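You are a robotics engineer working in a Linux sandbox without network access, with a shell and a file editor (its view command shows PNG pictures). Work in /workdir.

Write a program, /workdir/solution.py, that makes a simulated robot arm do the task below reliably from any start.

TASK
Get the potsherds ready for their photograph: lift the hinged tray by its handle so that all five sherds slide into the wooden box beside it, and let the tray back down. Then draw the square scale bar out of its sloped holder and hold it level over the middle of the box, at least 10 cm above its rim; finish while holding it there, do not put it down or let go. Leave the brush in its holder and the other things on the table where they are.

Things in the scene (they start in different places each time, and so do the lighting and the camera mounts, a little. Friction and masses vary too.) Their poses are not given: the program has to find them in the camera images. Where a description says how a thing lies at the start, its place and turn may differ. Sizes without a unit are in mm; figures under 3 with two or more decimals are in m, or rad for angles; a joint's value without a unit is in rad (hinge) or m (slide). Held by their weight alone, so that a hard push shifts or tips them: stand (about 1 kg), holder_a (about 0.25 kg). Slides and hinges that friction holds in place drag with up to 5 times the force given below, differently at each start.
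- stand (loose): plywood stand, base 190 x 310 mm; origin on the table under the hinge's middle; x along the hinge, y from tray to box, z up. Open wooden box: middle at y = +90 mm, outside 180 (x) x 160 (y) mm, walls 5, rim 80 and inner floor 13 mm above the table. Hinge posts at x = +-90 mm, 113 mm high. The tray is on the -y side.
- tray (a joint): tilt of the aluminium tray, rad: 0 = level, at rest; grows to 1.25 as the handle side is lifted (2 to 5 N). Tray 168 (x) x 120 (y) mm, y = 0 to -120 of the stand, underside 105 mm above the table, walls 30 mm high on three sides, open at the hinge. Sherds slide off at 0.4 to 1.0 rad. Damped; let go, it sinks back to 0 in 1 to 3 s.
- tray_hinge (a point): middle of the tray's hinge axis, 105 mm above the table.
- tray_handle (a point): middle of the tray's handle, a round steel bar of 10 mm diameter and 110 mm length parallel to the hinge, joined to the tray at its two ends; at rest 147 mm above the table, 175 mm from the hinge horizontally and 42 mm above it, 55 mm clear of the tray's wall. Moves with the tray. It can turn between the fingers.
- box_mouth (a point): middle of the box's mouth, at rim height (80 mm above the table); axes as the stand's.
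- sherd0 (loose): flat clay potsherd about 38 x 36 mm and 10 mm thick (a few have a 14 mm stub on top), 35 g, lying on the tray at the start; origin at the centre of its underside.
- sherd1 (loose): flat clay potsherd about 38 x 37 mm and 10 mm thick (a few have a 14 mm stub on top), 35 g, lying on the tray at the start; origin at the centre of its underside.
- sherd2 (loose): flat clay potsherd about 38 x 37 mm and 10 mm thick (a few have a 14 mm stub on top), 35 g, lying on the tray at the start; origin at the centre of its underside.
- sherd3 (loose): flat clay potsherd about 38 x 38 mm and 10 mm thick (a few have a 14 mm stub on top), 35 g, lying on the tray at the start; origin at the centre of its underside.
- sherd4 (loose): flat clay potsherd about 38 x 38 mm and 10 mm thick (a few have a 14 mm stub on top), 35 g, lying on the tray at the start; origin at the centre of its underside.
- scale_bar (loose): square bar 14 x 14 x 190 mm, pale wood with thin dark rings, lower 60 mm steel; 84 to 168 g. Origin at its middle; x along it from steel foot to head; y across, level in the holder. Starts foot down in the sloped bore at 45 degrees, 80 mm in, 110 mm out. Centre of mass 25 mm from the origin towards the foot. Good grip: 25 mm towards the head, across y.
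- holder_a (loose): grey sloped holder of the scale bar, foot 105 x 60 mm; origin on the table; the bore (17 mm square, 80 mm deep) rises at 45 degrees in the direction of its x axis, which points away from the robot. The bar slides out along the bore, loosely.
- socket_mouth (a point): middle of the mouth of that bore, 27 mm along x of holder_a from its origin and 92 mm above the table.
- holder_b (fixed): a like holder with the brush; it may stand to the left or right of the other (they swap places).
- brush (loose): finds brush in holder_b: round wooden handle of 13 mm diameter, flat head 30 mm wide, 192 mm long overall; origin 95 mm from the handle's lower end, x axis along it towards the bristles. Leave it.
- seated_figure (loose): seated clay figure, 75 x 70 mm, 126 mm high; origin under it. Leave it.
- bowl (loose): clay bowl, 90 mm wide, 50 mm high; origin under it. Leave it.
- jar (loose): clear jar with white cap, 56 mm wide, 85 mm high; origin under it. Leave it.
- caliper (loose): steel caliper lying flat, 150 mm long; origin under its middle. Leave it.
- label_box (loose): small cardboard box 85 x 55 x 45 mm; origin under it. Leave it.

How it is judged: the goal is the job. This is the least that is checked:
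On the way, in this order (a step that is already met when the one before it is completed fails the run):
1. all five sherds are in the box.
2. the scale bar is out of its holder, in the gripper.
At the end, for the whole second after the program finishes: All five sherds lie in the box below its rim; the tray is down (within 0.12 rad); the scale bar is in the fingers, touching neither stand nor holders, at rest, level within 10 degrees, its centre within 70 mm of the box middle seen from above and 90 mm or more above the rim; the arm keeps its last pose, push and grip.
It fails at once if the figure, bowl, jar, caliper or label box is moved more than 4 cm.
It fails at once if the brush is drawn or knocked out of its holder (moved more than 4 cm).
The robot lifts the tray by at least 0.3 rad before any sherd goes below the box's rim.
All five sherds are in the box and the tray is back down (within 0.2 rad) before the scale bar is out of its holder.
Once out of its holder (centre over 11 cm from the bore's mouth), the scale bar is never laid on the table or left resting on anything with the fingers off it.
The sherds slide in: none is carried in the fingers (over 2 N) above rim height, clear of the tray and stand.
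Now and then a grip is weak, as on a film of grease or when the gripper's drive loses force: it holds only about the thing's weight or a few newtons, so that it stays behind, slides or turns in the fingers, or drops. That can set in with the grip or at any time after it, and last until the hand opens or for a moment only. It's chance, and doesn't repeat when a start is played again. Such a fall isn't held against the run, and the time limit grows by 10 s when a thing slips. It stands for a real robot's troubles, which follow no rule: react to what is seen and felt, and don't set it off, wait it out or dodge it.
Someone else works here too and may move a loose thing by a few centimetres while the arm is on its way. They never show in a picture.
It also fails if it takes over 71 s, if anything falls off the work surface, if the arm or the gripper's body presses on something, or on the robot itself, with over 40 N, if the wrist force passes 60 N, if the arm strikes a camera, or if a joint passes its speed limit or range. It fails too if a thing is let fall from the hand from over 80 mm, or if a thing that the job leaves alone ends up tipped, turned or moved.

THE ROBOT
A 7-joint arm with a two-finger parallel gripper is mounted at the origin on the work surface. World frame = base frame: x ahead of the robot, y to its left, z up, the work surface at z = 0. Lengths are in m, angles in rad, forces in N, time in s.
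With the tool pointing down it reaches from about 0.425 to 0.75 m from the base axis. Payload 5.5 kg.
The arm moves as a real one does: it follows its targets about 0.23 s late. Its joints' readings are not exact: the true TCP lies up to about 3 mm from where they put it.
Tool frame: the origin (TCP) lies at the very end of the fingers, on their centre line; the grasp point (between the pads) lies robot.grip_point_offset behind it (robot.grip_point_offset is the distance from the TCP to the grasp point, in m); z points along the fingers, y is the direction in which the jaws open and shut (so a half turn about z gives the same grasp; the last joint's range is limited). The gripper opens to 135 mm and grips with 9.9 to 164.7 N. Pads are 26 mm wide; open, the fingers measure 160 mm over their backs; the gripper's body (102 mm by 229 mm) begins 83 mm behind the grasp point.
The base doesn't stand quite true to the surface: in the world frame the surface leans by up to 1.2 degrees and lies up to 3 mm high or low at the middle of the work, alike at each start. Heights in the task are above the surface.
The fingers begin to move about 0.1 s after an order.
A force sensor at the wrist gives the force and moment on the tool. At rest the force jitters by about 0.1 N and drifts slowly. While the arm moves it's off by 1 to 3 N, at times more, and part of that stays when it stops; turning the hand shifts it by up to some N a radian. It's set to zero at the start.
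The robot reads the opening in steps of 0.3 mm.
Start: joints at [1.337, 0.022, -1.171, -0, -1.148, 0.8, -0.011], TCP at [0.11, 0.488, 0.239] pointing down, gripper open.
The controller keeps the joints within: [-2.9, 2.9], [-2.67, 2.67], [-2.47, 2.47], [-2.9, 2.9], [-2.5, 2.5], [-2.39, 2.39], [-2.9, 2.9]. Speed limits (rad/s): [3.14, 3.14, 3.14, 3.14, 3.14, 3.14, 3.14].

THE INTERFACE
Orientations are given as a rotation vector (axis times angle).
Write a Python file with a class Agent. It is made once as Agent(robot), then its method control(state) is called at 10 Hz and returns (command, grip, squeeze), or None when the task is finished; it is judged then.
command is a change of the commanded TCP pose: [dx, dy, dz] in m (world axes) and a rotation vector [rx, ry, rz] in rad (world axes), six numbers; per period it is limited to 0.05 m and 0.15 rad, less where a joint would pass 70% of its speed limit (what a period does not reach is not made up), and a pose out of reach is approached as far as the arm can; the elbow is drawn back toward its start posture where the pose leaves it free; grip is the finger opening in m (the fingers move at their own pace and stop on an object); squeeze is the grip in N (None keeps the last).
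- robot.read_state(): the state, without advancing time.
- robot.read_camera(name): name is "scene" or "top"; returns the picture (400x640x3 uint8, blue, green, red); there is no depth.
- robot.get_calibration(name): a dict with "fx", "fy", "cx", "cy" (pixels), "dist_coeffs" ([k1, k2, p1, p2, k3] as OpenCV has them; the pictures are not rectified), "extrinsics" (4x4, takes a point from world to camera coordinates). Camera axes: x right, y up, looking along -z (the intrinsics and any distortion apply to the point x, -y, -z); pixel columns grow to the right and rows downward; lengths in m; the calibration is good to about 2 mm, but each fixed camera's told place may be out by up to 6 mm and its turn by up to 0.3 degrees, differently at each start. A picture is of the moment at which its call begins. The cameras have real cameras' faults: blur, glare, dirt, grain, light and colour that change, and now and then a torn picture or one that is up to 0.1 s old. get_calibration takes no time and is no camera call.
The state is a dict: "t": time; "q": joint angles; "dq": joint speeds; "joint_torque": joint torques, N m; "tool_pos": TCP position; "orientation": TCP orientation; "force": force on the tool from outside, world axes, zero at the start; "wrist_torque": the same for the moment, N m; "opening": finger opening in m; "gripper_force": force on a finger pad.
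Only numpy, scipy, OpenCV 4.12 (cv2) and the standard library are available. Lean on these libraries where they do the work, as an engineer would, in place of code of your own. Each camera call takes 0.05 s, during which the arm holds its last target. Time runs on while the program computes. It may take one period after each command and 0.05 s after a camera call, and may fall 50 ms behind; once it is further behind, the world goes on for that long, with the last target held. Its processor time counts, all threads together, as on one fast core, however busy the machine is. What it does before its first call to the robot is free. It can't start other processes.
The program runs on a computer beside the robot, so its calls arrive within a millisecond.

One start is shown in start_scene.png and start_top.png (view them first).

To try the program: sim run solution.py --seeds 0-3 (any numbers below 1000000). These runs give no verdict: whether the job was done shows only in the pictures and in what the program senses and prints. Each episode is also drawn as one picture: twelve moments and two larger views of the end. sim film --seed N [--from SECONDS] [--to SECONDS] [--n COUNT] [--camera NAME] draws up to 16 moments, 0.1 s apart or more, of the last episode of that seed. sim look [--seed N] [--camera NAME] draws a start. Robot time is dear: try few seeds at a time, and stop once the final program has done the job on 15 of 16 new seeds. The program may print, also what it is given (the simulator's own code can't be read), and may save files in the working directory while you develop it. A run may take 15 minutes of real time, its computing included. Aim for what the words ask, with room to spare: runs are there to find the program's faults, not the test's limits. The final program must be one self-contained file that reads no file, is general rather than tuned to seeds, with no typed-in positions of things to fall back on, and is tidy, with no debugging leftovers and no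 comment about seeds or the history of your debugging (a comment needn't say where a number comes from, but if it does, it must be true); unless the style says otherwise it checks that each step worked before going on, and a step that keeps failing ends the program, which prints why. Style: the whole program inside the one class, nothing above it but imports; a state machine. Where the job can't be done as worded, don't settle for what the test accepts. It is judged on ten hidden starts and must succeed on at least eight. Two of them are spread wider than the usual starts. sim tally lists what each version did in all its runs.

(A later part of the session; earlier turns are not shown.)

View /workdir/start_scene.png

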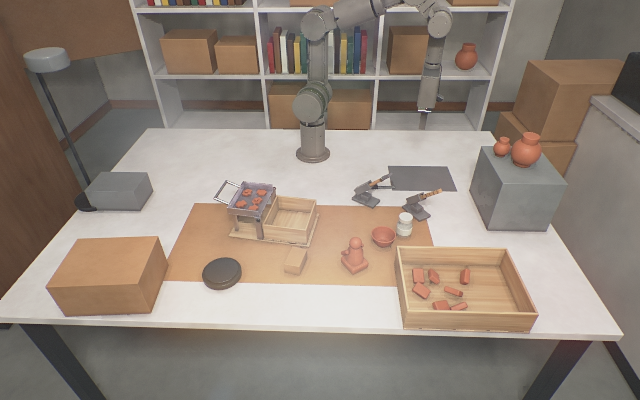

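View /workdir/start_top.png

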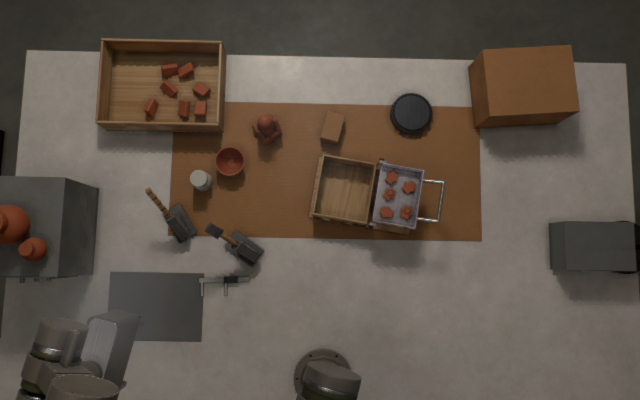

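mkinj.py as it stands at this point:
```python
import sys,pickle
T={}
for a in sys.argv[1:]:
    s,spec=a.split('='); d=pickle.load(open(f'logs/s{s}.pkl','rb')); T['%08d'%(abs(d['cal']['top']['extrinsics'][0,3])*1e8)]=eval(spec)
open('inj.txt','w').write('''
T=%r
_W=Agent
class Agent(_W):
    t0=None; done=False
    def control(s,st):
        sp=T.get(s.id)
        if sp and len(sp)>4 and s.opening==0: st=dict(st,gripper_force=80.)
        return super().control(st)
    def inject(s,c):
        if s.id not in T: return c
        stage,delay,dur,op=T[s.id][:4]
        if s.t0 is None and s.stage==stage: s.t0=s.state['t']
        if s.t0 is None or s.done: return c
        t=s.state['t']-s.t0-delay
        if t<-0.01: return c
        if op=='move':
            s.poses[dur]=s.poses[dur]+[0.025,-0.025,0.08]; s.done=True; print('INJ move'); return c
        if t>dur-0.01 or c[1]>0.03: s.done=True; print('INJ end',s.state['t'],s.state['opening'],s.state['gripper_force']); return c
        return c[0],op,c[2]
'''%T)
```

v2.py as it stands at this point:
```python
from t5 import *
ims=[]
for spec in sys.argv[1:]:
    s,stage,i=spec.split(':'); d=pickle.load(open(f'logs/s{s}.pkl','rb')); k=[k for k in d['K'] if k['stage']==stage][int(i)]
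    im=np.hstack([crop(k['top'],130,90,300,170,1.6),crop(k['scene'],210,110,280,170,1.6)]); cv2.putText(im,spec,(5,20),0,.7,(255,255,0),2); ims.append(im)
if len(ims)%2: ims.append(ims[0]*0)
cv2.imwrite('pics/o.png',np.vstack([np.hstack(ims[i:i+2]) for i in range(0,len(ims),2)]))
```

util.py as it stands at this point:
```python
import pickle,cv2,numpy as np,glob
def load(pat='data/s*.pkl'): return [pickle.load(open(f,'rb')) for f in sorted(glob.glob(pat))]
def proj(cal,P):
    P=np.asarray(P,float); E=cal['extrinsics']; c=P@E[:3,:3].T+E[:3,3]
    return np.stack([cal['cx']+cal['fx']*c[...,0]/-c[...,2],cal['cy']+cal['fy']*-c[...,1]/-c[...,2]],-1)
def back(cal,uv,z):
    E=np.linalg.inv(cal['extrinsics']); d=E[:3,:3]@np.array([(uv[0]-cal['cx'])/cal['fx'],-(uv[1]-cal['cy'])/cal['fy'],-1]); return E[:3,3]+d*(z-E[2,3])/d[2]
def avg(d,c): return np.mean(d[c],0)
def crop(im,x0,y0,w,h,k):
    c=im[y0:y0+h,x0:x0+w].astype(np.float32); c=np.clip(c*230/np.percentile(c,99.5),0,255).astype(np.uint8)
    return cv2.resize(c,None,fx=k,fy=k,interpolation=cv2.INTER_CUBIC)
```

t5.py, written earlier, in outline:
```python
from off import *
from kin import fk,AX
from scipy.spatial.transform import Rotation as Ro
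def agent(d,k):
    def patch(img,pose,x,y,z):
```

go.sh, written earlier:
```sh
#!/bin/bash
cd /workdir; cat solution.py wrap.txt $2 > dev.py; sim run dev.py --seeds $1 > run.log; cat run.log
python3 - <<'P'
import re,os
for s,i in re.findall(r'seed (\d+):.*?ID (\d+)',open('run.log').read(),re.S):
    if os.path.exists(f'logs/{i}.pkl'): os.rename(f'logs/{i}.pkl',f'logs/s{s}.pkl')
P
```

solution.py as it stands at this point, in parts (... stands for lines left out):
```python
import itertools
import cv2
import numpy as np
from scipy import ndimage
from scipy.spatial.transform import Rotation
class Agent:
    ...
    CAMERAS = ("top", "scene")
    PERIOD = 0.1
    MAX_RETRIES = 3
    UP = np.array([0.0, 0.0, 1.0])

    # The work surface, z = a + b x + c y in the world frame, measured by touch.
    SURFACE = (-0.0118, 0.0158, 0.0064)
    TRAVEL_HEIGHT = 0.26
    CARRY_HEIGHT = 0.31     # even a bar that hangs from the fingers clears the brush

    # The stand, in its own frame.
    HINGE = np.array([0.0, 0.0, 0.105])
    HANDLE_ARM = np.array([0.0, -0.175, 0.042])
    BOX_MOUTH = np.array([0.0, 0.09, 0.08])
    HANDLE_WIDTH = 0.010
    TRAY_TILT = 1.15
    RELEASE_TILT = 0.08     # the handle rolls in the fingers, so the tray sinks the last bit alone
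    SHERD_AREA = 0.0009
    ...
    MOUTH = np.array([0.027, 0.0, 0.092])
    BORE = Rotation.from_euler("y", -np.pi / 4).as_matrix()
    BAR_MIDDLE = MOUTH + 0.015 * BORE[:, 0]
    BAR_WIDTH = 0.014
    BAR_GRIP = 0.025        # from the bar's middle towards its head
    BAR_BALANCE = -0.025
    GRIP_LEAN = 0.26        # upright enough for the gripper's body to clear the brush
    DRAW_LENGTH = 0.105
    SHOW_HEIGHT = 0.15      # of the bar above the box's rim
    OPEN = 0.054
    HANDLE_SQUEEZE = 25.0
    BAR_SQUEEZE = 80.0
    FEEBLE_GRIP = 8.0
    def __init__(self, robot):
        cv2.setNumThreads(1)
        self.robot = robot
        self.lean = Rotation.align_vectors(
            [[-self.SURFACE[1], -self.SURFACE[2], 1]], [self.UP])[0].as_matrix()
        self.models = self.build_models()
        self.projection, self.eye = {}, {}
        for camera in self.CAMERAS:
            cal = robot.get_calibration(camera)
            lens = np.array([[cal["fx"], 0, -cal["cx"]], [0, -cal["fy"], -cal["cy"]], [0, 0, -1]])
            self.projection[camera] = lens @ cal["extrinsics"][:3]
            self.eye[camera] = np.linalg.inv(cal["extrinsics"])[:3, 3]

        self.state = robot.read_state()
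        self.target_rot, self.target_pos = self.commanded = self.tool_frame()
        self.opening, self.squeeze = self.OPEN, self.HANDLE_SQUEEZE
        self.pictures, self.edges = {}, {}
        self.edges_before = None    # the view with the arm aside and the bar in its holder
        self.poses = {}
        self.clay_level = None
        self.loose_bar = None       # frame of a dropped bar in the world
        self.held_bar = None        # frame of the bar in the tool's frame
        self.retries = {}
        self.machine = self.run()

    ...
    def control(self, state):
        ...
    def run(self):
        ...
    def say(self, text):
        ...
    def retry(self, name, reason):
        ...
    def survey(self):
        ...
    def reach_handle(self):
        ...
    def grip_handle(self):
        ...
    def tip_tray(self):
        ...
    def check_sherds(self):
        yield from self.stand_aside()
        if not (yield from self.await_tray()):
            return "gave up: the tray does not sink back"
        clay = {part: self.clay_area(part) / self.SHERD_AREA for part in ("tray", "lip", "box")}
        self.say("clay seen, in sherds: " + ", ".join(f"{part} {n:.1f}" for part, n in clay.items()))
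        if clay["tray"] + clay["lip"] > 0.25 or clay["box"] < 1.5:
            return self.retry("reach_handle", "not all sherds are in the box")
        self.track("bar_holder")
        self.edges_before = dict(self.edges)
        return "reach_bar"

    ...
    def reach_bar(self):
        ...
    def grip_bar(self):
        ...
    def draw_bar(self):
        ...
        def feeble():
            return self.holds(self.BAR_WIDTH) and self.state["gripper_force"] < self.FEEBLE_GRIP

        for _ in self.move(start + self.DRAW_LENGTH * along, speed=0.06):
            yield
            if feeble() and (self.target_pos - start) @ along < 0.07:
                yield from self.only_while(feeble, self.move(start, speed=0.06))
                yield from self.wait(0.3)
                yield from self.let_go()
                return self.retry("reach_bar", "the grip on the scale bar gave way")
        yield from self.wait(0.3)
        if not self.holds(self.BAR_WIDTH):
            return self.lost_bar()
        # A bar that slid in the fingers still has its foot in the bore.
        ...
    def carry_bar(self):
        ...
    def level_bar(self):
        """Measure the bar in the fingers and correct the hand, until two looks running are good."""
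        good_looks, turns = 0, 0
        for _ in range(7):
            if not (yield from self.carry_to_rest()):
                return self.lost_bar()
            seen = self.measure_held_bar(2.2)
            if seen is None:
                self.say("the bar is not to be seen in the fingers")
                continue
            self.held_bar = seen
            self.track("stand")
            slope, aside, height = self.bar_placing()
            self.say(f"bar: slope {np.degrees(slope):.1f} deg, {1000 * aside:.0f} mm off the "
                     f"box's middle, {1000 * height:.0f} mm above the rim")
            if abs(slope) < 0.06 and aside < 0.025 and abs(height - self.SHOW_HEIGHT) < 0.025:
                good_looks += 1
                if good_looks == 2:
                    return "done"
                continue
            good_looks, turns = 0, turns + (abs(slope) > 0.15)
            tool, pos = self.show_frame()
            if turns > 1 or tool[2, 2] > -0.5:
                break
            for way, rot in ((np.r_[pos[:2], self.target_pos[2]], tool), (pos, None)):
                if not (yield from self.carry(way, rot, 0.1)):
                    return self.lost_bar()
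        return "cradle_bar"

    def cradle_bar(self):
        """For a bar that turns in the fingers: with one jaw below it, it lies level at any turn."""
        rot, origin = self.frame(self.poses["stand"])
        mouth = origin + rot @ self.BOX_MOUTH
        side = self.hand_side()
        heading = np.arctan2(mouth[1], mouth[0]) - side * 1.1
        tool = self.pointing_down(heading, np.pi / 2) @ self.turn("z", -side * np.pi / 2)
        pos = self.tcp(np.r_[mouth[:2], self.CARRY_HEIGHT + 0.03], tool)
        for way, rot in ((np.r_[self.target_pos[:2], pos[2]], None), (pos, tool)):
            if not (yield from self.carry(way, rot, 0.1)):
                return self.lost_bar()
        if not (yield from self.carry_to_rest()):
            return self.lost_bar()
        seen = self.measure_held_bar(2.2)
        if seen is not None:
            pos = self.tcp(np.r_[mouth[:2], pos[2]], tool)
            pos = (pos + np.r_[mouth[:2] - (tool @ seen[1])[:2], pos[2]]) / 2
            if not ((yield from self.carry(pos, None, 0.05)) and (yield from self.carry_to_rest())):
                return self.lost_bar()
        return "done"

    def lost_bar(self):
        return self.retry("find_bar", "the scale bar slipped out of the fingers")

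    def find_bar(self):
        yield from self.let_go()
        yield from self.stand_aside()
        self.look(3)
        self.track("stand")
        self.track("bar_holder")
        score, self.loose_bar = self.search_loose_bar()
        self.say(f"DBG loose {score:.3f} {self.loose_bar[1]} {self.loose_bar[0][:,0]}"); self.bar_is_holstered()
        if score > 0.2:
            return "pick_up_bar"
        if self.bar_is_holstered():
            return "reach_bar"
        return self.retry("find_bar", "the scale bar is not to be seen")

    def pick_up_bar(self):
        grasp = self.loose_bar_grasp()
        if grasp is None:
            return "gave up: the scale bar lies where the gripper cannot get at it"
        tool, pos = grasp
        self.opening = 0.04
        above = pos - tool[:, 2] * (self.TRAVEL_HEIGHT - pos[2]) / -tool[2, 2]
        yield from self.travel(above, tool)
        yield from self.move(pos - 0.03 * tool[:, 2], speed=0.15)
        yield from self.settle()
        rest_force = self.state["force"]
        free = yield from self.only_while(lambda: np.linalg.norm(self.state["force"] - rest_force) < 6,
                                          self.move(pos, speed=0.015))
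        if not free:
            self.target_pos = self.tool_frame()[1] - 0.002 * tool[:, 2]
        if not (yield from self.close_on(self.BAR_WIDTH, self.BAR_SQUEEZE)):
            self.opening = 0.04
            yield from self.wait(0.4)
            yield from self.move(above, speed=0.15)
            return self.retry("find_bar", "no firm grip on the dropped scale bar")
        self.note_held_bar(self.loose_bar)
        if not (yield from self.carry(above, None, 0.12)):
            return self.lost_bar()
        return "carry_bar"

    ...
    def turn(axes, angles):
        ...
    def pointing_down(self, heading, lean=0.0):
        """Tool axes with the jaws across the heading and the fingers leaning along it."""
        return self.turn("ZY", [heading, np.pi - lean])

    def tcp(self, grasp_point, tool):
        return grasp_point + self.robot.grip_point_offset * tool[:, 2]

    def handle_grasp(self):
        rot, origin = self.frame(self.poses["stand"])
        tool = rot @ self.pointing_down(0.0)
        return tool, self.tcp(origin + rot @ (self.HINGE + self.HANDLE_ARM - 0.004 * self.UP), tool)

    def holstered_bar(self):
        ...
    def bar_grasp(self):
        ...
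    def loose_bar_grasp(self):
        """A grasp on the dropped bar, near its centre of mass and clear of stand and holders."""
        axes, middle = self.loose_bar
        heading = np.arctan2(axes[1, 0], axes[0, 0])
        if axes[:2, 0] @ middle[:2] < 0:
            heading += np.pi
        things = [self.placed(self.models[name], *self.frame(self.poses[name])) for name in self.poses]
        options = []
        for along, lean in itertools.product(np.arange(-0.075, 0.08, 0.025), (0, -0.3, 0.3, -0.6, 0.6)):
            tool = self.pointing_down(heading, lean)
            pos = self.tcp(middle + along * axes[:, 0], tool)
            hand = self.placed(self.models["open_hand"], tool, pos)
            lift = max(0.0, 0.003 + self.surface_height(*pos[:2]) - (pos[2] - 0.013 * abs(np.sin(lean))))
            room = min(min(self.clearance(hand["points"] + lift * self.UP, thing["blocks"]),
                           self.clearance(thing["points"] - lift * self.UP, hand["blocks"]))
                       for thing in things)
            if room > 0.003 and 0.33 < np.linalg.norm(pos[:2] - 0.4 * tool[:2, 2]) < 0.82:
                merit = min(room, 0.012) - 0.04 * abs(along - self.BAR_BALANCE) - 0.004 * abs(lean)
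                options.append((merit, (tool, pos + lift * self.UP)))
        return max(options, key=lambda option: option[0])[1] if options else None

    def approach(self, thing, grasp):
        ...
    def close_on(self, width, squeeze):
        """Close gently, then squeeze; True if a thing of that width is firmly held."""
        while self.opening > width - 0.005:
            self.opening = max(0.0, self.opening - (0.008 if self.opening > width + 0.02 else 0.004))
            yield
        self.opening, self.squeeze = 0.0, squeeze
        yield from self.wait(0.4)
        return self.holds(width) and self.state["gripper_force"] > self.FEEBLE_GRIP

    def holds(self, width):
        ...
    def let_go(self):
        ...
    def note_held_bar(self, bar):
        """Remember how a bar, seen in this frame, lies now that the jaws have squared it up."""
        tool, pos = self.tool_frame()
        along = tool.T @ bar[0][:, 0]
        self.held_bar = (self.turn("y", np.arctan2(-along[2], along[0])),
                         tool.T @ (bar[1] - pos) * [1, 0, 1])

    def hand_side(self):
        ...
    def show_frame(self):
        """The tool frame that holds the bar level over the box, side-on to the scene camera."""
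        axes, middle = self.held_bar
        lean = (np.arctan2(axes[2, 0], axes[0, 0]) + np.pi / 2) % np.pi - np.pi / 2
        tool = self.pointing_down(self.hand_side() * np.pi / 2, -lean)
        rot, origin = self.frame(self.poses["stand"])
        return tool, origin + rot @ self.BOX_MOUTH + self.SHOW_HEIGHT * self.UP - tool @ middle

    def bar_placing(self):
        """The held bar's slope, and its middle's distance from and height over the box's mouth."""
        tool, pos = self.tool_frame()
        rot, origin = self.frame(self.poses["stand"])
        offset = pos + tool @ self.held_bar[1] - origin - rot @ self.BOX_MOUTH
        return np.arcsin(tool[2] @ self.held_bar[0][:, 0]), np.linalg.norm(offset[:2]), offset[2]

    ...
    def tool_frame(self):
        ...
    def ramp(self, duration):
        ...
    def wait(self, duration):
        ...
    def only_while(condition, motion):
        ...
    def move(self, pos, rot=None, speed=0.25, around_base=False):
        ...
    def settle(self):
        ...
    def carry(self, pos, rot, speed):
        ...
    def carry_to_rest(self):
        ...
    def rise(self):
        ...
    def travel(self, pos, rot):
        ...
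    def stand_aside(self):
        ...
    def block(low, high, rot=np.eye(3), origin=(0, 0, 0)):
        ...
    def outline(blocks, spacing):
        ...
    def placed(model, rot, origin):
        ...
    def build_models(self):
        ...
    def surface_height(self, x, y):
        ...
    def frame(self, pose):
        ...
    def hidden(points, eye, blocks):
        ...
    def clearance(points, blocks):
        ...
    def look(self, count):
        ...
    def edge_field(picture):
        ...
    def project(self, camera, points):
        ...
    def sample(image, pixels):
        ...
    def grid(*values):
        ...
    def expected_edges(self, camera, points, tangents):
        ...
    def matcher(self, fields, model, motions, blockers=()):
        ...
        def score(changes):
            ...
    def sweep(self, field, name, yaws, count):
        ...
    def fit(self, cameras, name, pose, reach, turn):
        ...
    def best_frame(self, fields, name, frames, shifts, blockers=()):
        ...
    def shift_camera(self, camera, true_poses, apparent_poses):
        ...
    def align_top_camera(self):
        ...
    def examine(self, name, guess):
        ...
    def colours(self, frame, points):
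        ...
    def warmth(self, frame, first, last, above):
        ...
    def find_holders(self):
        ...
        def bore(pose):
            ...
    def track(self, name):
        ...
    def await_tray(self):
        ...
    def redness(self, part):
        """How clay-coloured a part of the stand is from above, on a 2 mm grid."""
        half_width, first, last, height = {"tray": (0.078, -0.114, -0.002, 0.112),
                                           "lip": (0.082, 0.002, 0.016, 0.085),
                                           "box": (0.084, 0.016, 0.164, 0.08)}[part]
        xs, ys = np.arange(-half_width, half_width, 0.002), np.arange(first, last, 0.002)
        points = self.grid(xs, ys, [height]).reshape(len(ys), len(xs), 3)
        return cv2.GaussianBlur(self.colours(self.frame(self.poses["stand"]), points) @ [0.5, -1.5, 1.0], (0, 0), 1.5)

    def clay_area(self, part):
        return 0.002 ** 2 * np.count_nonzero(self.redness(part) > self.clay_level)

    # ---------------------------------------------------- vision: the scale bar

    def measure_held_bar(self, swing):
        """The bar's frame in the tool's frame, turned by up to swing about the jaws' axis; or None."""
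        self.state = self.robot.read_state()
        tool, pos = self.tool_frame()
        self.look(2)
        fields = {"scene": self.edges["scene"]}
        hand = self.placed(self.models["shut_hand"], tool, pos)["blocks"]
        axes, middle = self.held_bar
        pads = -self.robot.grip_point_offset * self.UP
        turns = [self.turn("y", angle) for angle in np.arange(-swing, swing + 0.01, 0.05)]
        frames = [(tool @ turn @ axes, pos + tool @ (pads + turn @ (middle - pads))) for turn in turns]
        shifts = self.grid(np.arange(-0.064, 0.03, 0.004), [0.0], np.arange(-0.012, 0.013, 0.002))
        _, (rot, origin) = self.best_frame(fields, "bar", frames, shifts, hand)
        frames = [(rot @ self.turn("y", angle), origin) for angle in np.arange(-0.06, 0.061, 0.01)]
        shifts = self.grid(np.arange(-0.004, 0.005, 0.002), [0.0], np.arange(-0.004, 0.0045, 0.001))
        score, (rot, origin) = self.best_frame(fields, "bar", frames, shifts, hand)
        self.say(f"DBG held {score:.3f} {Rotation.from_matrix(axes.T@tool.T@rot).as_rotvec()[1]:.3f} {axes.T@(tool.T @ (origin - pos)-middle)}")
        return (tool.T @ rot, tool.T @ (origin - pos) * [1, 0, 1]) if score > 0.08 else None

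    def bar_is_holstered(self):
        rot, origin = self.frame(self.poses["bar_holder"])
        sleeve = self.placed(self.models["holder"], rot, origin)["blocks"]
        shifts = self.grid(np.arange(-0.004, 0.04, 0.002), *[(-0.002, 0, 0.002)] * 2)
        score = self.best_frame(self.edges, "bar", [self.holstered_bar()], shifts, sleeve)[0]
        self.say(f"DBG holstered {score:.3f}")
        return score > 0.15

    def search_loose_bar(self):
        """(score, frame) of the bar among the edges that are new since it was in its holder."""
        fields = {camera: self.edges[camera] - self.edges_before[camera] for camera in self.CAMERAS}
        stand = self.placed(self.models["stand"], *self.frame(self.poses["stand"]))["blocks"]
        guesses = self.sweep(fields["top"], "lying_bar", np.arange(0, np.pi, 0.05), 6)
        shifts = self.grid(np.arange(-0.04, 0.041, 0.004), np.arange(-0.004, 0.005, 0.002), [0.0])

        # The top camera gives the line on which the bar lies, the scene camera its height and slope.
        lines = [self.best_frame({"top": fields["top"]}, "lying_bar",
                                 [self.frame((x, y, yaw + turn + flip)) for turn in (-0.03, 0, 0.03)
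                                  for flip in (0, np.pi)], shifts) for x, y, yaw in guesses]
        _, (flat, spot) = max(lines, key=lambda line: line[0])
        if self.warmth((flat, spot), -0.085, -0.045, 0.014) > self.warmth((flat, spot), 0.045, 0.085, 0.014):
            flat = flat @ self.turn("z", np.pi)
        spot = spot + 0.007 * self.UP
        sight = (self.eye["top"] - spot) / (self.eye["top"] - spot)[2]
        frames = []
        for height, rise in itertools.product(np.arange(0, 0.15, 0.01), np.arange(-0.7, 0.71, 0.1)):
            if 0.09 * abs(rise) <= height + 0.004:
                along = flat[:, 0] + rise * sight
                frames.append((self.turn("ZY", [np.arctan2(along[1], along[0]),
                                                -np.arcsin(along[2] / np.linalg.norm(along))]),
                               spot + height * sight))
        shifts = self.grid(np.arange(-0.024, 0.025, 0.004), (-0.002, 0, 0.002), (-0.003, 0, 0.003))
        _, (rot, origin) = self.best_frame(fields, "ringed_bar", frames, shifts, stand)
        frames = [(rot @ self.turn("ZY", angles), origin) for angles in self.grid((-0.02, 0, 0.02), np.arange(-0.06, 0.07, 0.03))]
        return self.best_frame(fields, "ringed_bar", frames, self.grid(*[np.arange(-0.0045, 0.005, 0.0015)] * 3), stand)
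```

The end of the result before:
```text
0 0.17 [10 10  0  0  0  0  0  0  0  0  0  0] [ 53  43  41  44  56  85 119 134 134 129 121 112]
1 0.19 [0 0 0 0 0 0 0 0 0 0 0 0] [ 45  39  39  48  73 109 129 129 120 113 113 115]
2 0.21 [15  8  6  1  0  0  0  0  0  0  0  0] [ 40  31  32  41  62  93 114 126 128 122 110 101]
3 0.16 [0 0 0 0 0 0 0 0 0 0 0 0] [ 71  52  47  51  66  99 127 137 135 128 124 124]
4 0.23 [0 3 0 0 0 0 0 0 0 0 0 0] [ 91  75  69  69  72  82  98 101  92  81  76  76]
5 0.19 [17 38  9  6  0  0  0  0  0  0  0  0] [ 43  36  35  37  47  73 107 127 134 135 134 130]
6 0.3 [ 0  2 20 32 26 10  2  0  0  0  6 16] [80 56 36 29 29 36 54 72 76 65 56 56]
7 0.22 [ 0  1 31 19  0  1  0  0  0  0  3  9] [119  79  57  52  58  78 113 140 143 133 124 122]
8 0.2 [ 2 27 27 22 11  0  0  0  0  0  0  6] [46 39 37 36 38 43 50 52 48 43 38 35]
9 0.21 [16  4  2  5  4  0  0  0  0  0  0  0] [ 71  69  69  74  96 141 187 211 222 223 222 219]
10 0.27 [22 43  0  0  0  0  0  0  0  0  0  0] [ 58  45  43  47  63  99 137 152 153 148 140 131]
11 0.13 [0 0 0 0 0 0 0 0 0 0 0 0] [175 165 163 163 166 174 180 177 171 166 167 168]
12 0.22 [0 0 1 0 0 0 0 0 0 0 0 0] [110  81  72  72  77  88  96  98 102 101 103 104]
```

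```bash
cd /workdir; python3 - <<'E'
s=open('solution.py').read()
def rep(a,b):
    global s
    assert s.count(a)==1,a
    s=s.replace(a,b)
rep('"lip": (0.082, 0.002, 0.016, 0.085)','"lip": (0.082, 0.011, 0.016, 0.08)')
rep('''        if clay["tray"] + clay["lip"] > 0.25 or clay["box"] < 1.5:''','''        if clay["tray"] > 0.25 or clay["lip"] > 0.12 or clay["box"] < 1.0:''')
rep('''        yield from self.wait(0.4)
        return self.holds(width) and self.state["gripper_force"] > self.FEEBLE_GRIP
''','''        yield from self.wait(0.3)
        feeble = yield from self.only_while(
            lambda: not self.holds(width) or self.state["gripper_force"] < self.FEEBLE_GRIP, self.wait(0.8))
        return not feeble
''')
rep('''            if room > 0.003 and 0.33 < np.linalg.norm(pos[:2] - 0.4 * tool[:2, 2]) < 0.82:''','''            if room > 0.003 and self.within_reach(tool, pos) and self.within_reach(tool, self.above(tool, pos)):''')
rep('''        above = pos - tool[:, 2] * (self.TRAVEL_HEIGHT - pos[2]) / -tool[2, 2]
''','''        above = self.above(tool, pos)
''')
rep('''    def handle_grasp(self):''','''    def above(self, tool, pos):
        """Where the tool's axis through pos meets the travel height."""
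        return pos + tool[:, 2] * (self.TRAVEL_HEIGHT - pos[2]) / tool[2, 2]

    def within_reach(self, tool, pos):
        wrist = pos - self.WRIST_LENGTH * tool[:, 2]
        return np.linalg.norm(wrist[:2]) > 0.25 and np.linalg.norm(wrist - self.SHOULDER) < self.ARM_LENGTH

    def handle_grasp(self):''')
rep('''    # The stand, in its own frame.''','''    # The arm, from a fit to its joint and tool readings.
    SHOULDER = np.array([0.0, 0.0, 0.28])
    ARM_LENGTH = 0.86       # shoulder to wrist, a little short of full stretch
    WRIST_LENGTH = 0.415    # wrist to TCP

    # The stand, in its own frame.''')
rep('''        yield from self.move(pos - 0.03 * tool[:, 2], speed=0.15)''','''        yield from self.move(pos - 0.025 * tool[:, 2], speed=0.18)''')
rep('''            pos = self.tcp(np.r_[mouth[:2], pos[2]], tool)
            pos = (pos + np.r_[mouth[:2] - (tool @ seen[1])[:2], pos[2]]) / 2
''','''            self.held_bar = seen
            pos = np.r_[mouth[:2] - (tool @ seen[1])[:2], pos[2]]
''')
open('solution.py','w').write(s)
E
python3 mkinj.py "0=('tip_tray',2.0,0.5,0.03)" "1=('carry_bar',0.5,0.5,0.0138)" "2=('carry_bar',0.5,0.6,0.0136)" "3=('carry_bar',1.2,60,0.0133,1)" 
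F='s  (survey|grip_handle|tip_tray|grip_bar)$|printed|ID|drawn'; ./go.sh 0,1,2,3 inj.txt | grep -v -E "$F"
```

```text
seed 0: ran (49.52 s, 2.82 s of it while the program computed)
  peaks (forces smoothed over 0.04 s; joint_speed as a share of its limit): {'wrist_N': 22.36, 'joint_speed': 0.28}
      0.1 s  reach_handle
    INJ end 12.175 0.029946 1.2129106745123863
     13.5 s  the handle slipped out of the fingers
     13.5 s  reach_handle
     27.9 s  check_sherds
     29.6 s  clay seen, in sherds: tray 0.0, lip 0.0, box 4.1
     29.6 s  reach_bar
     38.4 s  draw_bar
     40.5 s  DBG held 0.229 0.000 [ 0. -0. -0.]
     40.5 s  carry_bar
     44.5 s  level_bar
     44.9 s  DBG held 0.158 0.010 [-0.004  0.    -0.   ]
     44.9 s  bar: slope -0.5 deg, 5 mm off the box's middle, 242 mm above the rim
     46.9 s  DBG held 0.131 -0.010 [0.002 0.    0.   ]
     46.9 s  bar: slope 0.6 deg, 3 mm off the box's middle, 151 mm above the rim
     47.8 s  DBG held 0.125 -0.000 [-0.002  0.    -0.   ]
     47.8 s  bar: slope 0.6 deg, 1 mm off the box's middle, 150 mm above the rim
     47.8 s  done
seed 1: ran (36.66 s, 1.56 s of it while the program computed)
  peaks (forces smoothed over 0.04 s; joint_speed as a share of its limit): {'wrist_N': 11.83, 'joint_speed': 0.36}
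      0.1 s  reach_handle
     17.6 s  check_sherds
     19.4 s  clay seen, in sherds: tray 0.0, lip 0.0, box 3.9
     19.4 s  reach_bar
     26.9 s  draw_bar
     29.0 s  DBG held 0.200 -0.070 [ 0.002 -0.    -0.003]
     29.0 s  carry_bar
    INJ end 29.9833 0.013846 6.942643448710442
     31.8 s  level_bar
     32.2 s  DBG held 0.126 -0.150 [-0.001  0.    -0.007]
     32.2 s  bar: slope 8.7 deg, 2 mm off the box's middle, 235 mm above the rim
     34.2 s  DBG held 0.149 0.020 [-0.     0.     0.001]
     34.2 s  bar: slope -1.2 deg, 1 mm off the box's middle, 152 mm above the rim
     35.0 s  DBG held 0.152 -0.000 [ 0.002  0.    -0.   ]
     35.0 s  bar: slope -1.1 deg, 0 mm off the box's middle, 151 mm above the rim
     35.0 s  done
seed 2: ran (38.21 s, 1.31 s of it while the program computed)
  peaks (forces smoothed over 0.04 s; joint_speed as a share of its limit): {'wrist_N': 17.1, 'joint_speed': 0.31}
      0.1 s  reach_handle
     17.7 s  check_sherds
     19.4 s  clay seen, in sherds: tray 0.0, lip 0.0, box 4.2
     19.4 s  reach_bar
     27.9 s  draw_bar
     30.0 s  DBG held 0.219 -0.010 [-0.  0.  0.]
     30.0 s  carry_bar
    INJ end 31.1333 0.013846 15.428825318813324
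     33.4 s  level_bar
     33.8 s  DBG held 0.132 0.010 [-0.002 -0.    -0.003]
     33.8 s  bar: slope -0.4 deg, 1 mm off the box's middle, 241 mm above the rim
     35.8 s  DBG held 0.155 -0.010 [ 0.  0. -0.]
     35.8 s  bar: slope 0.7 deg, 1 mm off the box's middle, 151 mm above the rim
     36.5 s  DBG held 0.156 -0.000 [ 0. -0. -0.]
     36.5 s  bar: slope 0.7 deg, 1 mm off the box's middle, 151 mm above the rim
     36.5 s  done
seed 3: ran (36.39 s, 1.79 s of it while the program computed)
  peaks (forces smoothed over 0.04 s; joint_speed as a share of its limit): {'wrist_N': 11.27, 'joint_speed': 0.31}
      0.1 s  reach_handle
     17.5 s  check_sherds
     19.2 s  clay seen, in sherds: tray 0.0, lip 0.0, box 4.8
     19.2 s  reach_bar
     26.8 s  draw_bar
     28.9 s  DBG held 0.174 -0.010 [ 0.  0. -0.]
     28.9 s  carry_bar
     31.3 s  level_bar
     31.7 s  DBG held 0.139 -0.000 [-0.002 -0.    -0.001]
     31.7 s  bar: slope 0.1 deg, 1 mm off the box's middle, 243 mm above the rim
     33.8 s  DBG held 0.122 -0.000 [ 0.002  0.    -0.001]
     33.8 s  bar: slope -0.0 deg, 2 mm off the box's middle, 149 mm above the rim
     34.6 s  DBG held 0.120 -0.000 [-0.002  0.     0.001]
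     34.6 s  bar: slope -0.0 deg, 2 mm off the box's middle, 150 mm above the rim
     34.6 s  done
4 run
```

```bash
cd /workdir; python3 mkinj.py "4=('carry_bar',0.5,0.6,0.01392)" "9=('carry_bar',2.5,0.7,0.0139)" "10=('carry_bar',0.5,60,0.01386,1)" "12=('level_bar',0.5,0.6,0.01392)" 
F='s  (survey|grip_handle|tip_tray|grip_bar|reach_handle|check_sherds)$|printed|ID'; ./go.sh 4,9,10,12 inj.txt | grep -v -E "$F"; python3 v2.py 4:level_bar:0 9:level_bar:0 10:level_bar:0 12:level_bar:1
```

View /workdir/pics/o.png

```text
seed 4: ran (39.63 s, 1.13 s of it while the program computed)
  peaks (forces smoothed over 0.04 s; joint_speed as a share of its limit): {'wrist_N': 13.97, 'joint_speed': 0.43}
     19.4 s  clay seen, in sherds: tray 0.0, lip 0.0, box 3.4
     19.4 s  reach_bar
     27.7 s  draw_bar
     29.8 s  DBG held 0.149 0.090 [ 0.031  0.    -0.008]
     29.8 s  carry_bar
    INJ end 30.9 0.013846 2.7744824811816216
     32.9 s  level_bar
     33.3 s  DBG held 0.163 -0.710 [-0.003  0.    -0.021]
     33.3 s  bar: slope 40.8 deg, 1 mm off the box's middle, 220 mm above the rim
     33.3 s  cradle_bar
     36.8 s  DBG held 0.138 0.040 [-0.006  0.    -0.005]
     38.3 s  done
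seed 9: ran (41.97 s, 1.07 s of it while the program computed)
  peaks (forces smoothed over 0.04 s; joint_speed as a share of its limit): {'wrist_N': 17.4, 'joint_speed': 0.43}
     20.6 s  clay seen, in sherds: tray 0.0, lip 0.0, box 4.1
     20.6 s  reach_bar
     29.2 s  draw_bar
     31.3 s  DBG held 0.210 0.000 [0.006 0.    0.   ]
     31.3 s  carry_bar
    INJ end 34.5333 0.013846 3.408234491944313
     35.2 s  level_bar
     35.6 s  DBG held 0.196 -0.980 [ 0.015 -0.    -0.027]
     35.6 s  bar: slope 56.2 deg, 17 mm off the box's middle, 219 mm above the rim
     35.6 s  cradle_bar
     39.4 s  DBG held 0.158 -0.010 [-0.004  0.    -0.   ]
     40.7 s  done
seed 10: ran (38.23 s, 1.02 s of it while the program computed)
  peaks (forces smoothed over 0.04 s; joint_speed as a share of its limit): {'wrist_N': 9.85, 'joint_speed': 0.44}
     19.4 s  clay seen, in sherds: tray 0.0, lip 0.0, box 4.2
     19.4 s  reach_bar
     26.8 s  draw_bar
     28.9 s  DBG held 0.145 -0.010 [-0.01  -0.    -0.001]
     28.9 s  carry_bar
     31.7 s  level_bar
     32.1 s  DBG held 0.178 -1.180 [ 0.018  0.    -0.03 ]
     32.1 s  bar: slope 67.6 deg, 17 mm off the box's middle, 213 mm above the rim
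     32.1 s  cradle_bar
     35.5 s  DBG held 0.157 -0.030 [-0.006  0.     0.003]
     36.9 s  done
seed 12: ran (42.73 s, 1.43 s of it while the program computed)
  peaks (forces smoothed over 0.04 s; joint_speed as a share of its limit): {'wrist_N': 12.04, 'joint_speed': 0.41}
     19.1 s  clay seen, in sherds: tray 0.0, lip 0.0, box 4.1
     19.1 s  reach_bar
     26.7 s  draw_bar
     28.8 s  DBG held 0.160 0.000 [-0.004  0.    -0.002]
     28.8 s  carry_bar
     32.0 s  level_bar
     32.4 s  DBG held 0.171 0.010 [-0.002  0.    -0.003]
     32.4 s  bar: slope -0.6 deg, 5 mm off the box's middle, 236 mm above the rim
    INJ end 33.1917 0.013846 2.6834170147776604
     34.3 s  DBG held 0.090 1.750 [ 0.041 -0.     0.08 ]
     34.3 s  bar: slope -79.7 deg, 37 mm off the box's middle, 231 mm above the rim
     34.3 s  cradle_bar
     38.7 s  DBG held 0.110 -0.640 [-0.009 -0.    -0.056]
     41.4 s  done
seed 4 drawn, picture: /workdir/pics/film_44_4.png
seed 9 drawn, picture: /workdir/pics/film_44_9.png
seed 10 drawn, picture: /workdir/pics/film_44_10.png
seed 12 drawn, picture: /workdir/pics/film_44_12.png
4 run
```

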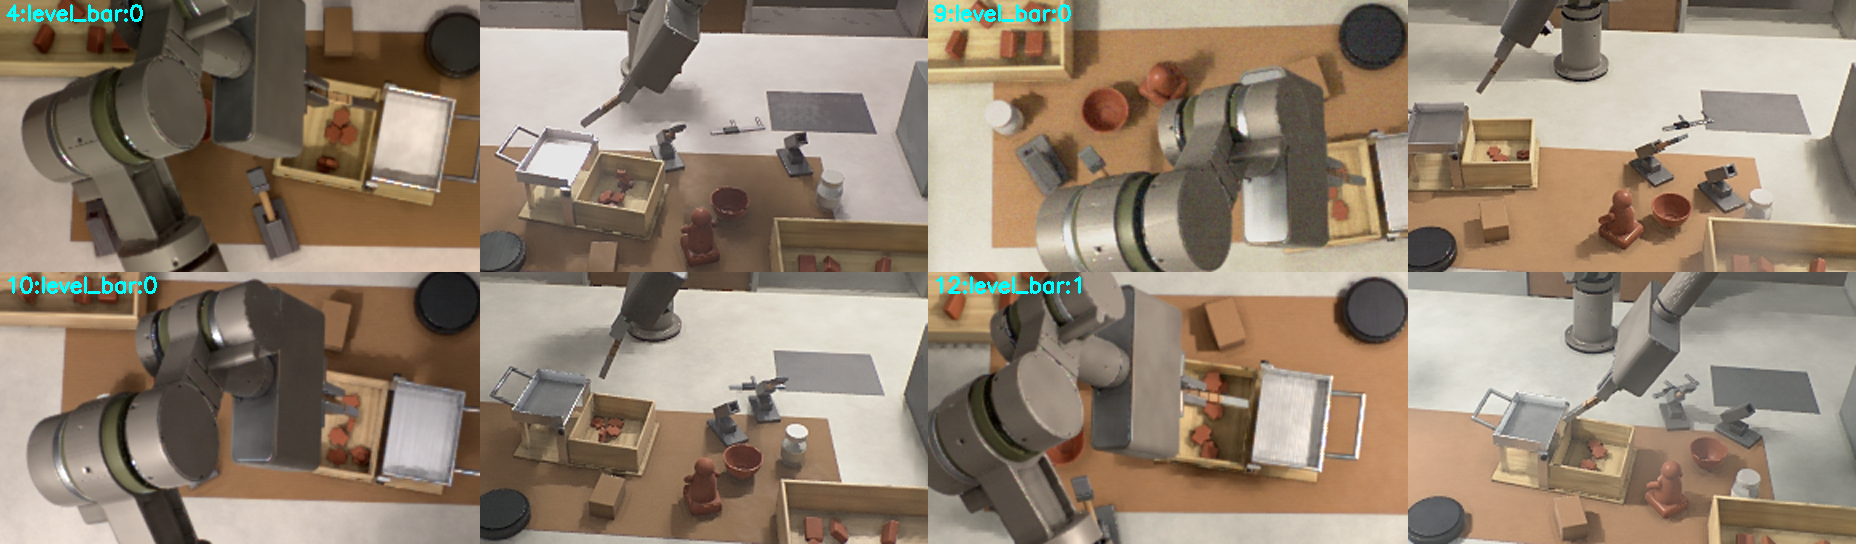

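```bash
cd /workdir; python3 - <<'E'
from util import *
ims=[cv2.imread(f'pics/film_44_{s}.png')[675:] for s in(4,10,12)]
d=pickle.load(open('logs/s12.pkl','rb')); K=[k for k in d['K'] if k['stage'] in('level_bar','cradle_bar')]; row=[]
for k in K:
    u=proj(d['cal']['scene'],k['st']['tool_pos']); row.append(crop(k['scene'],int(u[0]-50),int(u[1]-40),100,90,4))
cv2.imwrite('pics/o.png',np.vstack(ims+[np.hstack(row)]))
E
```

View /workdir/pics/o.png

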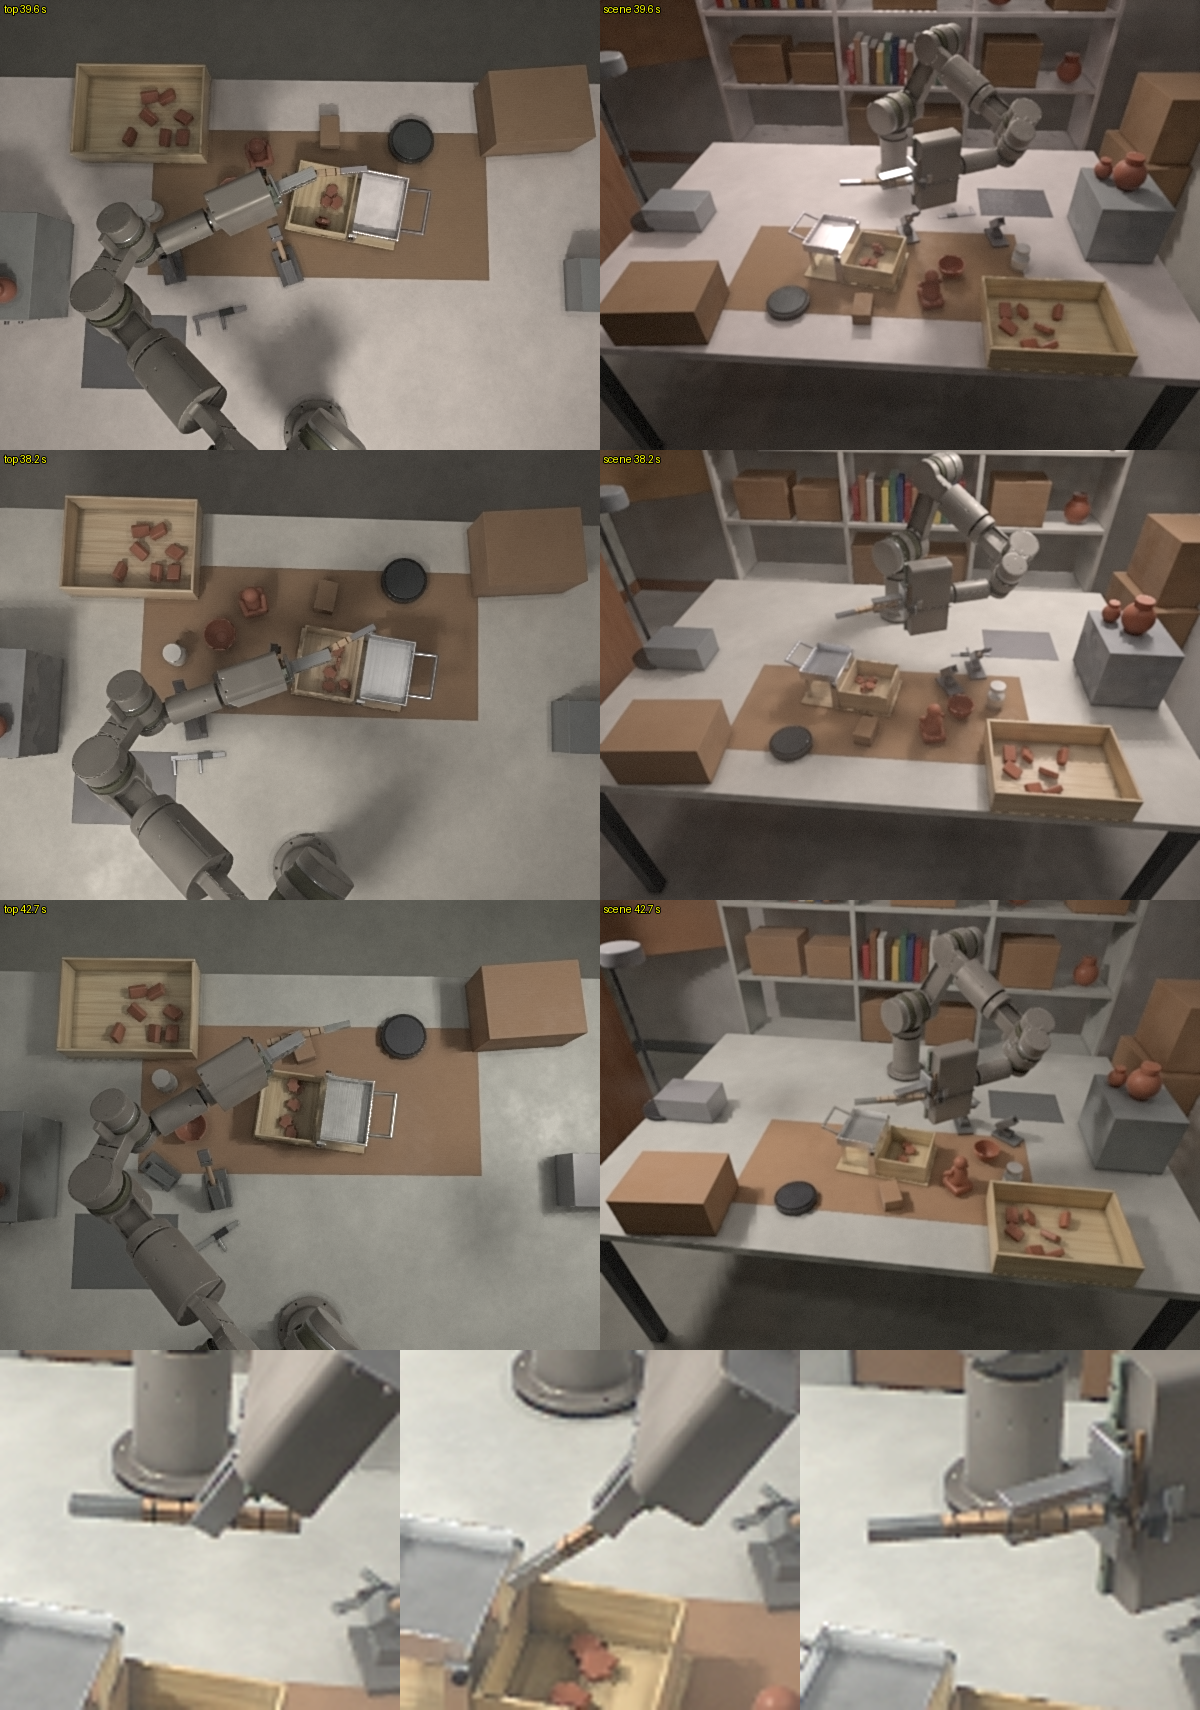

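```bash
cd /workdir; cat > t10.py <<'E'
from t5 import *
from scipy.spatial.transform import Rotation
np.set_printoptions(precision=2)
for s in (0,1,2,3,4,8,9,10,12):
  d=pickle.load(open(f'logs/s{s}.pkl','rb')); K=d['K']
  for k in [k for k in K if k['stage'] in('level_bar','cradle_bar')]:
    a=agent(d,k); tool,pos=a.bar_grasp(); b=a.holstered_bar(); axes,middle=(a.turn('y',np.arctan2(-(tool.T@b[0])[2,0],(tool.T@b[0])[0,0])),tool.T@(b[1]-pos))
    tool,pos=a.tool_frame(); hand=a.placed(a.models['shut_hand'],tool,pos)['blocks']; pads=-0.0115*a.UP; A=np.arange(-2.2,2.21,0.05); S={}
    for c in a.CAMERAS:
        sh=a.grid(np.arange(-0.064, 0.03, 0.004), [0.0] if c=='scene' else [-.004,-.002,0,.002,.004], np.arange(-0.012, 0.013, 0.002))
        S[c]=np.array([a.matcher({c:a.edges[c]},a.placed(a.models['bar'],tool@a.turn('y',t)@axes,pos+tool@(pads+a.turn('y',t)@(middle-pads))),lambda _:(tool@a.turn('y',t)@axes).T,hand)(sh).reshape(-1,24*13).max(0) for t in A])
    o=[]
    for sc in(S['scene'].max(1),(S['scene']+S['top']).max(1)):
        i=sc.argmax(); m=abs(A-A[i])>0.4; j=sc[m].argmax(); o+=['%.2f %.3f | %.2f %.3f   '%(A[i],sc[i],A[m][j],sc[m][j])]
    print(s,k['stage'],*o)
E
python3 t10.py
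```

```text
0 level_bar -0.00 0.157 | 1.95 0.045    -0.00 0.273 | 0.45 0.122   
0 level_bar -0.00 0.125 | -1.05 0.051    -0.00 0.237 | 0.45 0.118   
0 level_bar -0.00 0.126 | 0.45 0.056    -0.00 0.253 | 0.45 0.135   
1 level_bar -0.15 0.114 | 1.40 0.070    -0.15 0.251 | 1.55 0.181   
1 level_bar -0.15 0.135 | -2.00 0.107    -0.15 0.252 | 1.40 0.183   
1 level_bar -0.15 0.137 | -1.95 0.102    -0.15 0.265 | 1.40 0.178   
2 level_bar -0.00 0.117 | 1.35 0.086    -0.00 0.276 | -0.45 0.151   
2 level_bar -0.00 0.146 | 1.45 0.076    -0.00 0.278 | -0.45 0.173   
2 level_bar -0.00 0.147 | 1.45 0.072    -0.00 0.283 | -0.45 0.173   
3 level_bar -0.00 0.122 | 1.55 0.110    -0.00 0.243 | 1.55 0.156   
3 level_bar -0.00 0.116 | 1.75 0.110    -0.00 0.262 | 0.45 0.190   
3 level_bar -0.00 0.115 | 1.75 0.108    -0.00 0.259 | 0.45 0.184   
4 level_bar -0.70 0.152 | 1.55 0.086    -0.70 0.265 | 1.60 0.150   
4 cradle_bar -0.65 0.134 | 0.90 0.079    -0.70 0.245 | -2.20 0.118   
8 level_bar -0.00 0.147 | 1.75 0.120    -0.00 0.300 | 0.45 0.156   
8 level_bar -0.00 0.153 | 1.75 0.140    -0.00 0.302 | 1.75 0.153   
8 level_bar -0.00 0.154 | 1.75 0.115    -0.00 0.295 | 1.55 0.161   
9 level_bar -1.00 0.171 | 2.15 0.075    -1.00 0.291 | 2.20 0.124   
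9 cradle_bar -1.00 0.143 | 2.20 0.089    -0.95 0.279 | 2.20 0.157   
10 level_bar -1.20 0.172 | 1.95 0.075    -1.15 0.264 | 1.65 0.127   
10 cradle_bar -1.20 0.152 | 2.05 0.074    -1.15 0.276 | 1.90 0.144   
12 level_bar -0.00 0.151 | 1.70 0.093    -0.00 0.256 | -0.45 0.150   
12 level_bar 1.75 0.107 | -0.75 0.101    -0.75 0.231 | 1.75 0.150   
12 cradle_bar -0.70 0.178 | 1.10 0.069    -0.70 0.289 | -0.25 0.115
```

```bash
cd /workdir; python3 - <<'E'
import re
s=open('solution.py').read()
def rep(a,b):
    global s
    assert s.count(a)==1,a
    s=s.replace(a,b)
i=s.index('    def measure_held_bar'); j=s.index('    def search_loose_bar')
s=s[:i]+'''    def measure_held_bar(self, swing):
        """The bar's frame in the tool's frame, turned by up to swing since the grip; or None."""
        self.look(2)
        tool, pos = self.tool_frame()
        hand = self.placed(self.models["shut_hand"], tool, pos)["blocks"]
        axes, middle = self.gripped_bar
        pads = -self.robot.grip_point_offset * self.UP
        weight = middle + self.BAR_BALANCE * axes[:, 0] - pads
        frames = [(tool @ turn @ axes, pos + tool @ (pads + turn @ (middle - pads)))
                  for turn in (self.turn("y", angle) for angle in np.arange(-swing, swing + 0.01, 0.05))
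                  if tool[2] @ (turn @ weight - weight) < 0.008]    # its weight only turns it downwards

        # An upright hand hides the bar from the top camera.
        scene = {"scene": self.edges["scene"]}
        fields = self.edges if tool[2, 2] > -0.9 else scene
        shifts = self.grid(np.arange(-0.06, 0.031, 0.005), np.arange(-0.005, 0.006, 0.0025),
                           np.arange(-0.01, 0.011, 0.0025))
        _, (rot, origin) = self.best_frame(fields, "bar", frames, shifts, hand)
        frames = [(rot @ self.turn("y", angle), origin) for angle in np.arange(-0.1, 0.101, 0.01)]
        shifts = self.grid(np.arange(-0.006, 0.007, 0.002), [0.0], np.arange(-0.007, 0.0075, 0.001))
        score, (rot, origin) = self.best_frame(scene, "bar", frames, shifts, hand)
        self.say(f"DBG held {score:.3f} {Rotation.from_matrix(axes.T@tool.T@rot).as_rotvec()[1]:.3f} {axes.T@(tool.T @ (origin - pos)-middle)}")
        return (tool.T @ rot, tool.T @ (origin - pos) * [1, 0, 1]) if score > 0.08 else None

    def bar_is_holstered(self):
        sleeve = self.placed(self.models["holder"], *self.frame(self.poses["bar_holder"]))["blocks"]
        shifts = self.grid(np.arange(-0.004, 0.04, 0.002), (-0.002, 0, 0.002), (-0.002, 0, 0.002))
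        return self.best_frame(self.edges, "bar", [self.holstered_bar()], shifts, sleeve)[0] > 0.13

'''+s[j:]
s=s.replace("self.measure_held_bar(2.2)","self.measure_held_bar(1.8)")
rep('''        self.held_bar = (self.turn("y", np.arctan2(-along[2], along[0])),
                         tool.T @ (bar[1] - pos) * [1, 0, 1])''','''        self.gripped_bar = self.held_bar = (self.turn("y", np.arctan2(-along[2], along[0])),
                                            tool.T @ (bar[1] - pos) * [1, 0, 1])''')
rep('''        self.held_bar = None        # frame of the bar in the tool's frame
''','''        self.gripped_bar = None     # frame of the bar in the tool's frame, as first gripped
        self.held_bar = None        # the same, as last seen
''')
rep('''; self.bar_is_holstered()''','')
i=s.index('        seen = self.measure_held_bar(1.8)\n        if seen is not None'); j=s.index('    def lost_bar')
s=s[:i]+'''        self.held_bar = self.measure_held_bar(1.8) or self.held_bar
        if self.report_placing()[1] > 0.04:
            pos = np.r_[mouth[:2] - (tool @ self.held_bar[1])[:2], pos[2]]
            if not ((yield from self.carry(pos, None, 0.05)) and (yield from self.carry_to_rest())):
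                return self.lost_bar()
        return "done"

'''+s[j:]
rep('''            slope, aside, height = self.bar_placing()
            self.say(f"bar: slope {np.degrees(slope):.1f} deg, {1000 * aside:.0f} mm off the "
                     f"box's middle, {1000 * height:.0f} mm above the rim")
''','''            slope, aside, height = self.report_placing()
''')
rep("def bar_placing","def report_placing")
rep('''        return np.arcsin(tool[2] @ self.held_bar[0][:, 0]), np.linalg.norm(offset[:2]), offset[2]
''','''        slope, aside = np.arcsin(tool[2] @ self.held_bar[0][:, 0]), np.linalg.norm(offset[:2])
        self.say(f"bar: slope {np.degrees(slope):.1f} deg, {1000 * aside:.0f} mm off the box's middle, "
                 f"{1000 * offset[2]:.0f} mm above the rim")
        return slope, aside, offset[2]
''')
open('solution.py','w').write(s)
E
cat > t11.py <<'E'
from t5 import *
for s in (0,1,2,3,4,8,9,10,12):
  d=pickle.load(open(f'logs/s{s}.pkl','rb')); K=d['K']
  for k in [k for k in K if k['stage'] in('level_bar','cradle_bar','draw_bar')]:
    a=agent(d,k); a.look=lambda n:0; tool,pos=a.bar_grasp(); b=a.holstered_bar(); a.gripped_bar=(a.turn('y',np.arctan2(-(tool.T@b[0])[2,0],(tool.T@b[0])[0,0])),tool.T@(b[1]-pos))
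    t=time.process_time(); print(s,k['stage'],end=' '); a.say=lambda x:print(x,end=' '); a.measure_held_bar(0.1 if 'draw' in k['stage'] else 1.8); print(round(time.process_time()-t,2))
E
python3 t11.py
```

```text
0 draw_bar DBG held 0.225 0.000 [-0.005  0.005  0.   ] 0.01
0 level_bar DBG held 0.157 0.000 [-0.004 -0.     0.   ] 0.07
0 level_bar DBG held 0.127 0.000 [-0.002  0.     0.   ] 0.07
0 level_bar DBG held 0.126 0.000 [-0.004  0.     0.   ] 0.07
1 draw_bar DBG held 0.197 -0.070 [ 0.     0.003 -0.004] 0.01
1 level_bar DBG held 0.133 -0.150 [ 0.001  0.003 -0.008] 0.07
1 level_bar DBG held 0.147 -0.130 [-0.001  0.002 -0.008] 0.07
1 level_bar DBG held 0.144 -0.120 [ 0.001  0.002 -0.007] 0.07
2 draw_bar DBG held 0.219 0.000 [-0.005  0.002 -0.   ] 0.01
2 level_bar DBG held 0.134 0.020 [-0.002 -0.002 -0.   ] 0.07
2 level_bar DBG held 0.155 0.010 [-0.002 -0.003  0.   ] 0.07
2 level_bar DBG held 0.156 0.010 [ 0.002 -0.002 -0.   ] 0.07
3 draw_bar DBG held 0.173 -0.010 [-0.005  0.005  0.   ] 0.01
3 level_bar DBG held 0.134 0.000 [-0.    -0.003  0.   ] 0.07
3 level_bar DBG held 0.113 0.000 [-0.001 -0.002  0.   ] 0.07
3 level_bar DBG held 0.122 0.000 [-0.    -0.003  0.001] 0.07
4 draw_bar DBG held 0.143 0.100 [ 0.025  0.005 -0.006] 0.01
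4 level_bar DBG held 0.161 -0.710 [-0.002 -0.003 -0.018] 0.07
4 cradle_bar DBG held 0.139 -0.670 [-0.003 -0.    -0.028] 0.12
8 draw_bar DBG held 0.152 0.000 [ 0.011  0.005 -0.001] 0.01
8 level_bar DBG held 0.161 0.010 [-0.007  0.002 -0.001] 0.07
8 level_bar DBG held 0.161 0.000 [-0.005  0.002 -0.001] 0.07
8 level_bar DBG held 0.161 0.000 [-0.005  0.003 -0.001] 0.07
9 draw_bar DBG held 0.208 0.000 [ 0.005 -0.    -0.   ] 0.01
9 level_bar DBG held 0.188 -0.970 [ 0.014  0.003 -0.029] 0.08
9 cradle_bar DBG held 0.158 -1.000 [ 0.012  0.    -0.03 ] 0.13
10 draw_bar DBG held 0.148 -0.010 [-0.002 -0.005 -0.002] 0.01
10 level_bar DBG held 0.186 -1.170 [ 0.02   0.002 -0.03 ] 0.07
10 cradle_bar DBG held 0.157 -1.200 [ 0.014  0.    -0.036] 0.12
12 draw_bar DBG held 0.163 -0.010 [-0.003  0.003 -0.005] 0.01
12 level_bar DBG held 0.173 0.010 [-0.    -0.    -0.005] 0.07
12 level_bar DBG held 0.106 -0.720 [ 0.01  -0.    -0.022] 0.08
12 cradle_bar DBG held 0.182 -0.710 [ 0.008 -0.    -0.026] 0.12
```

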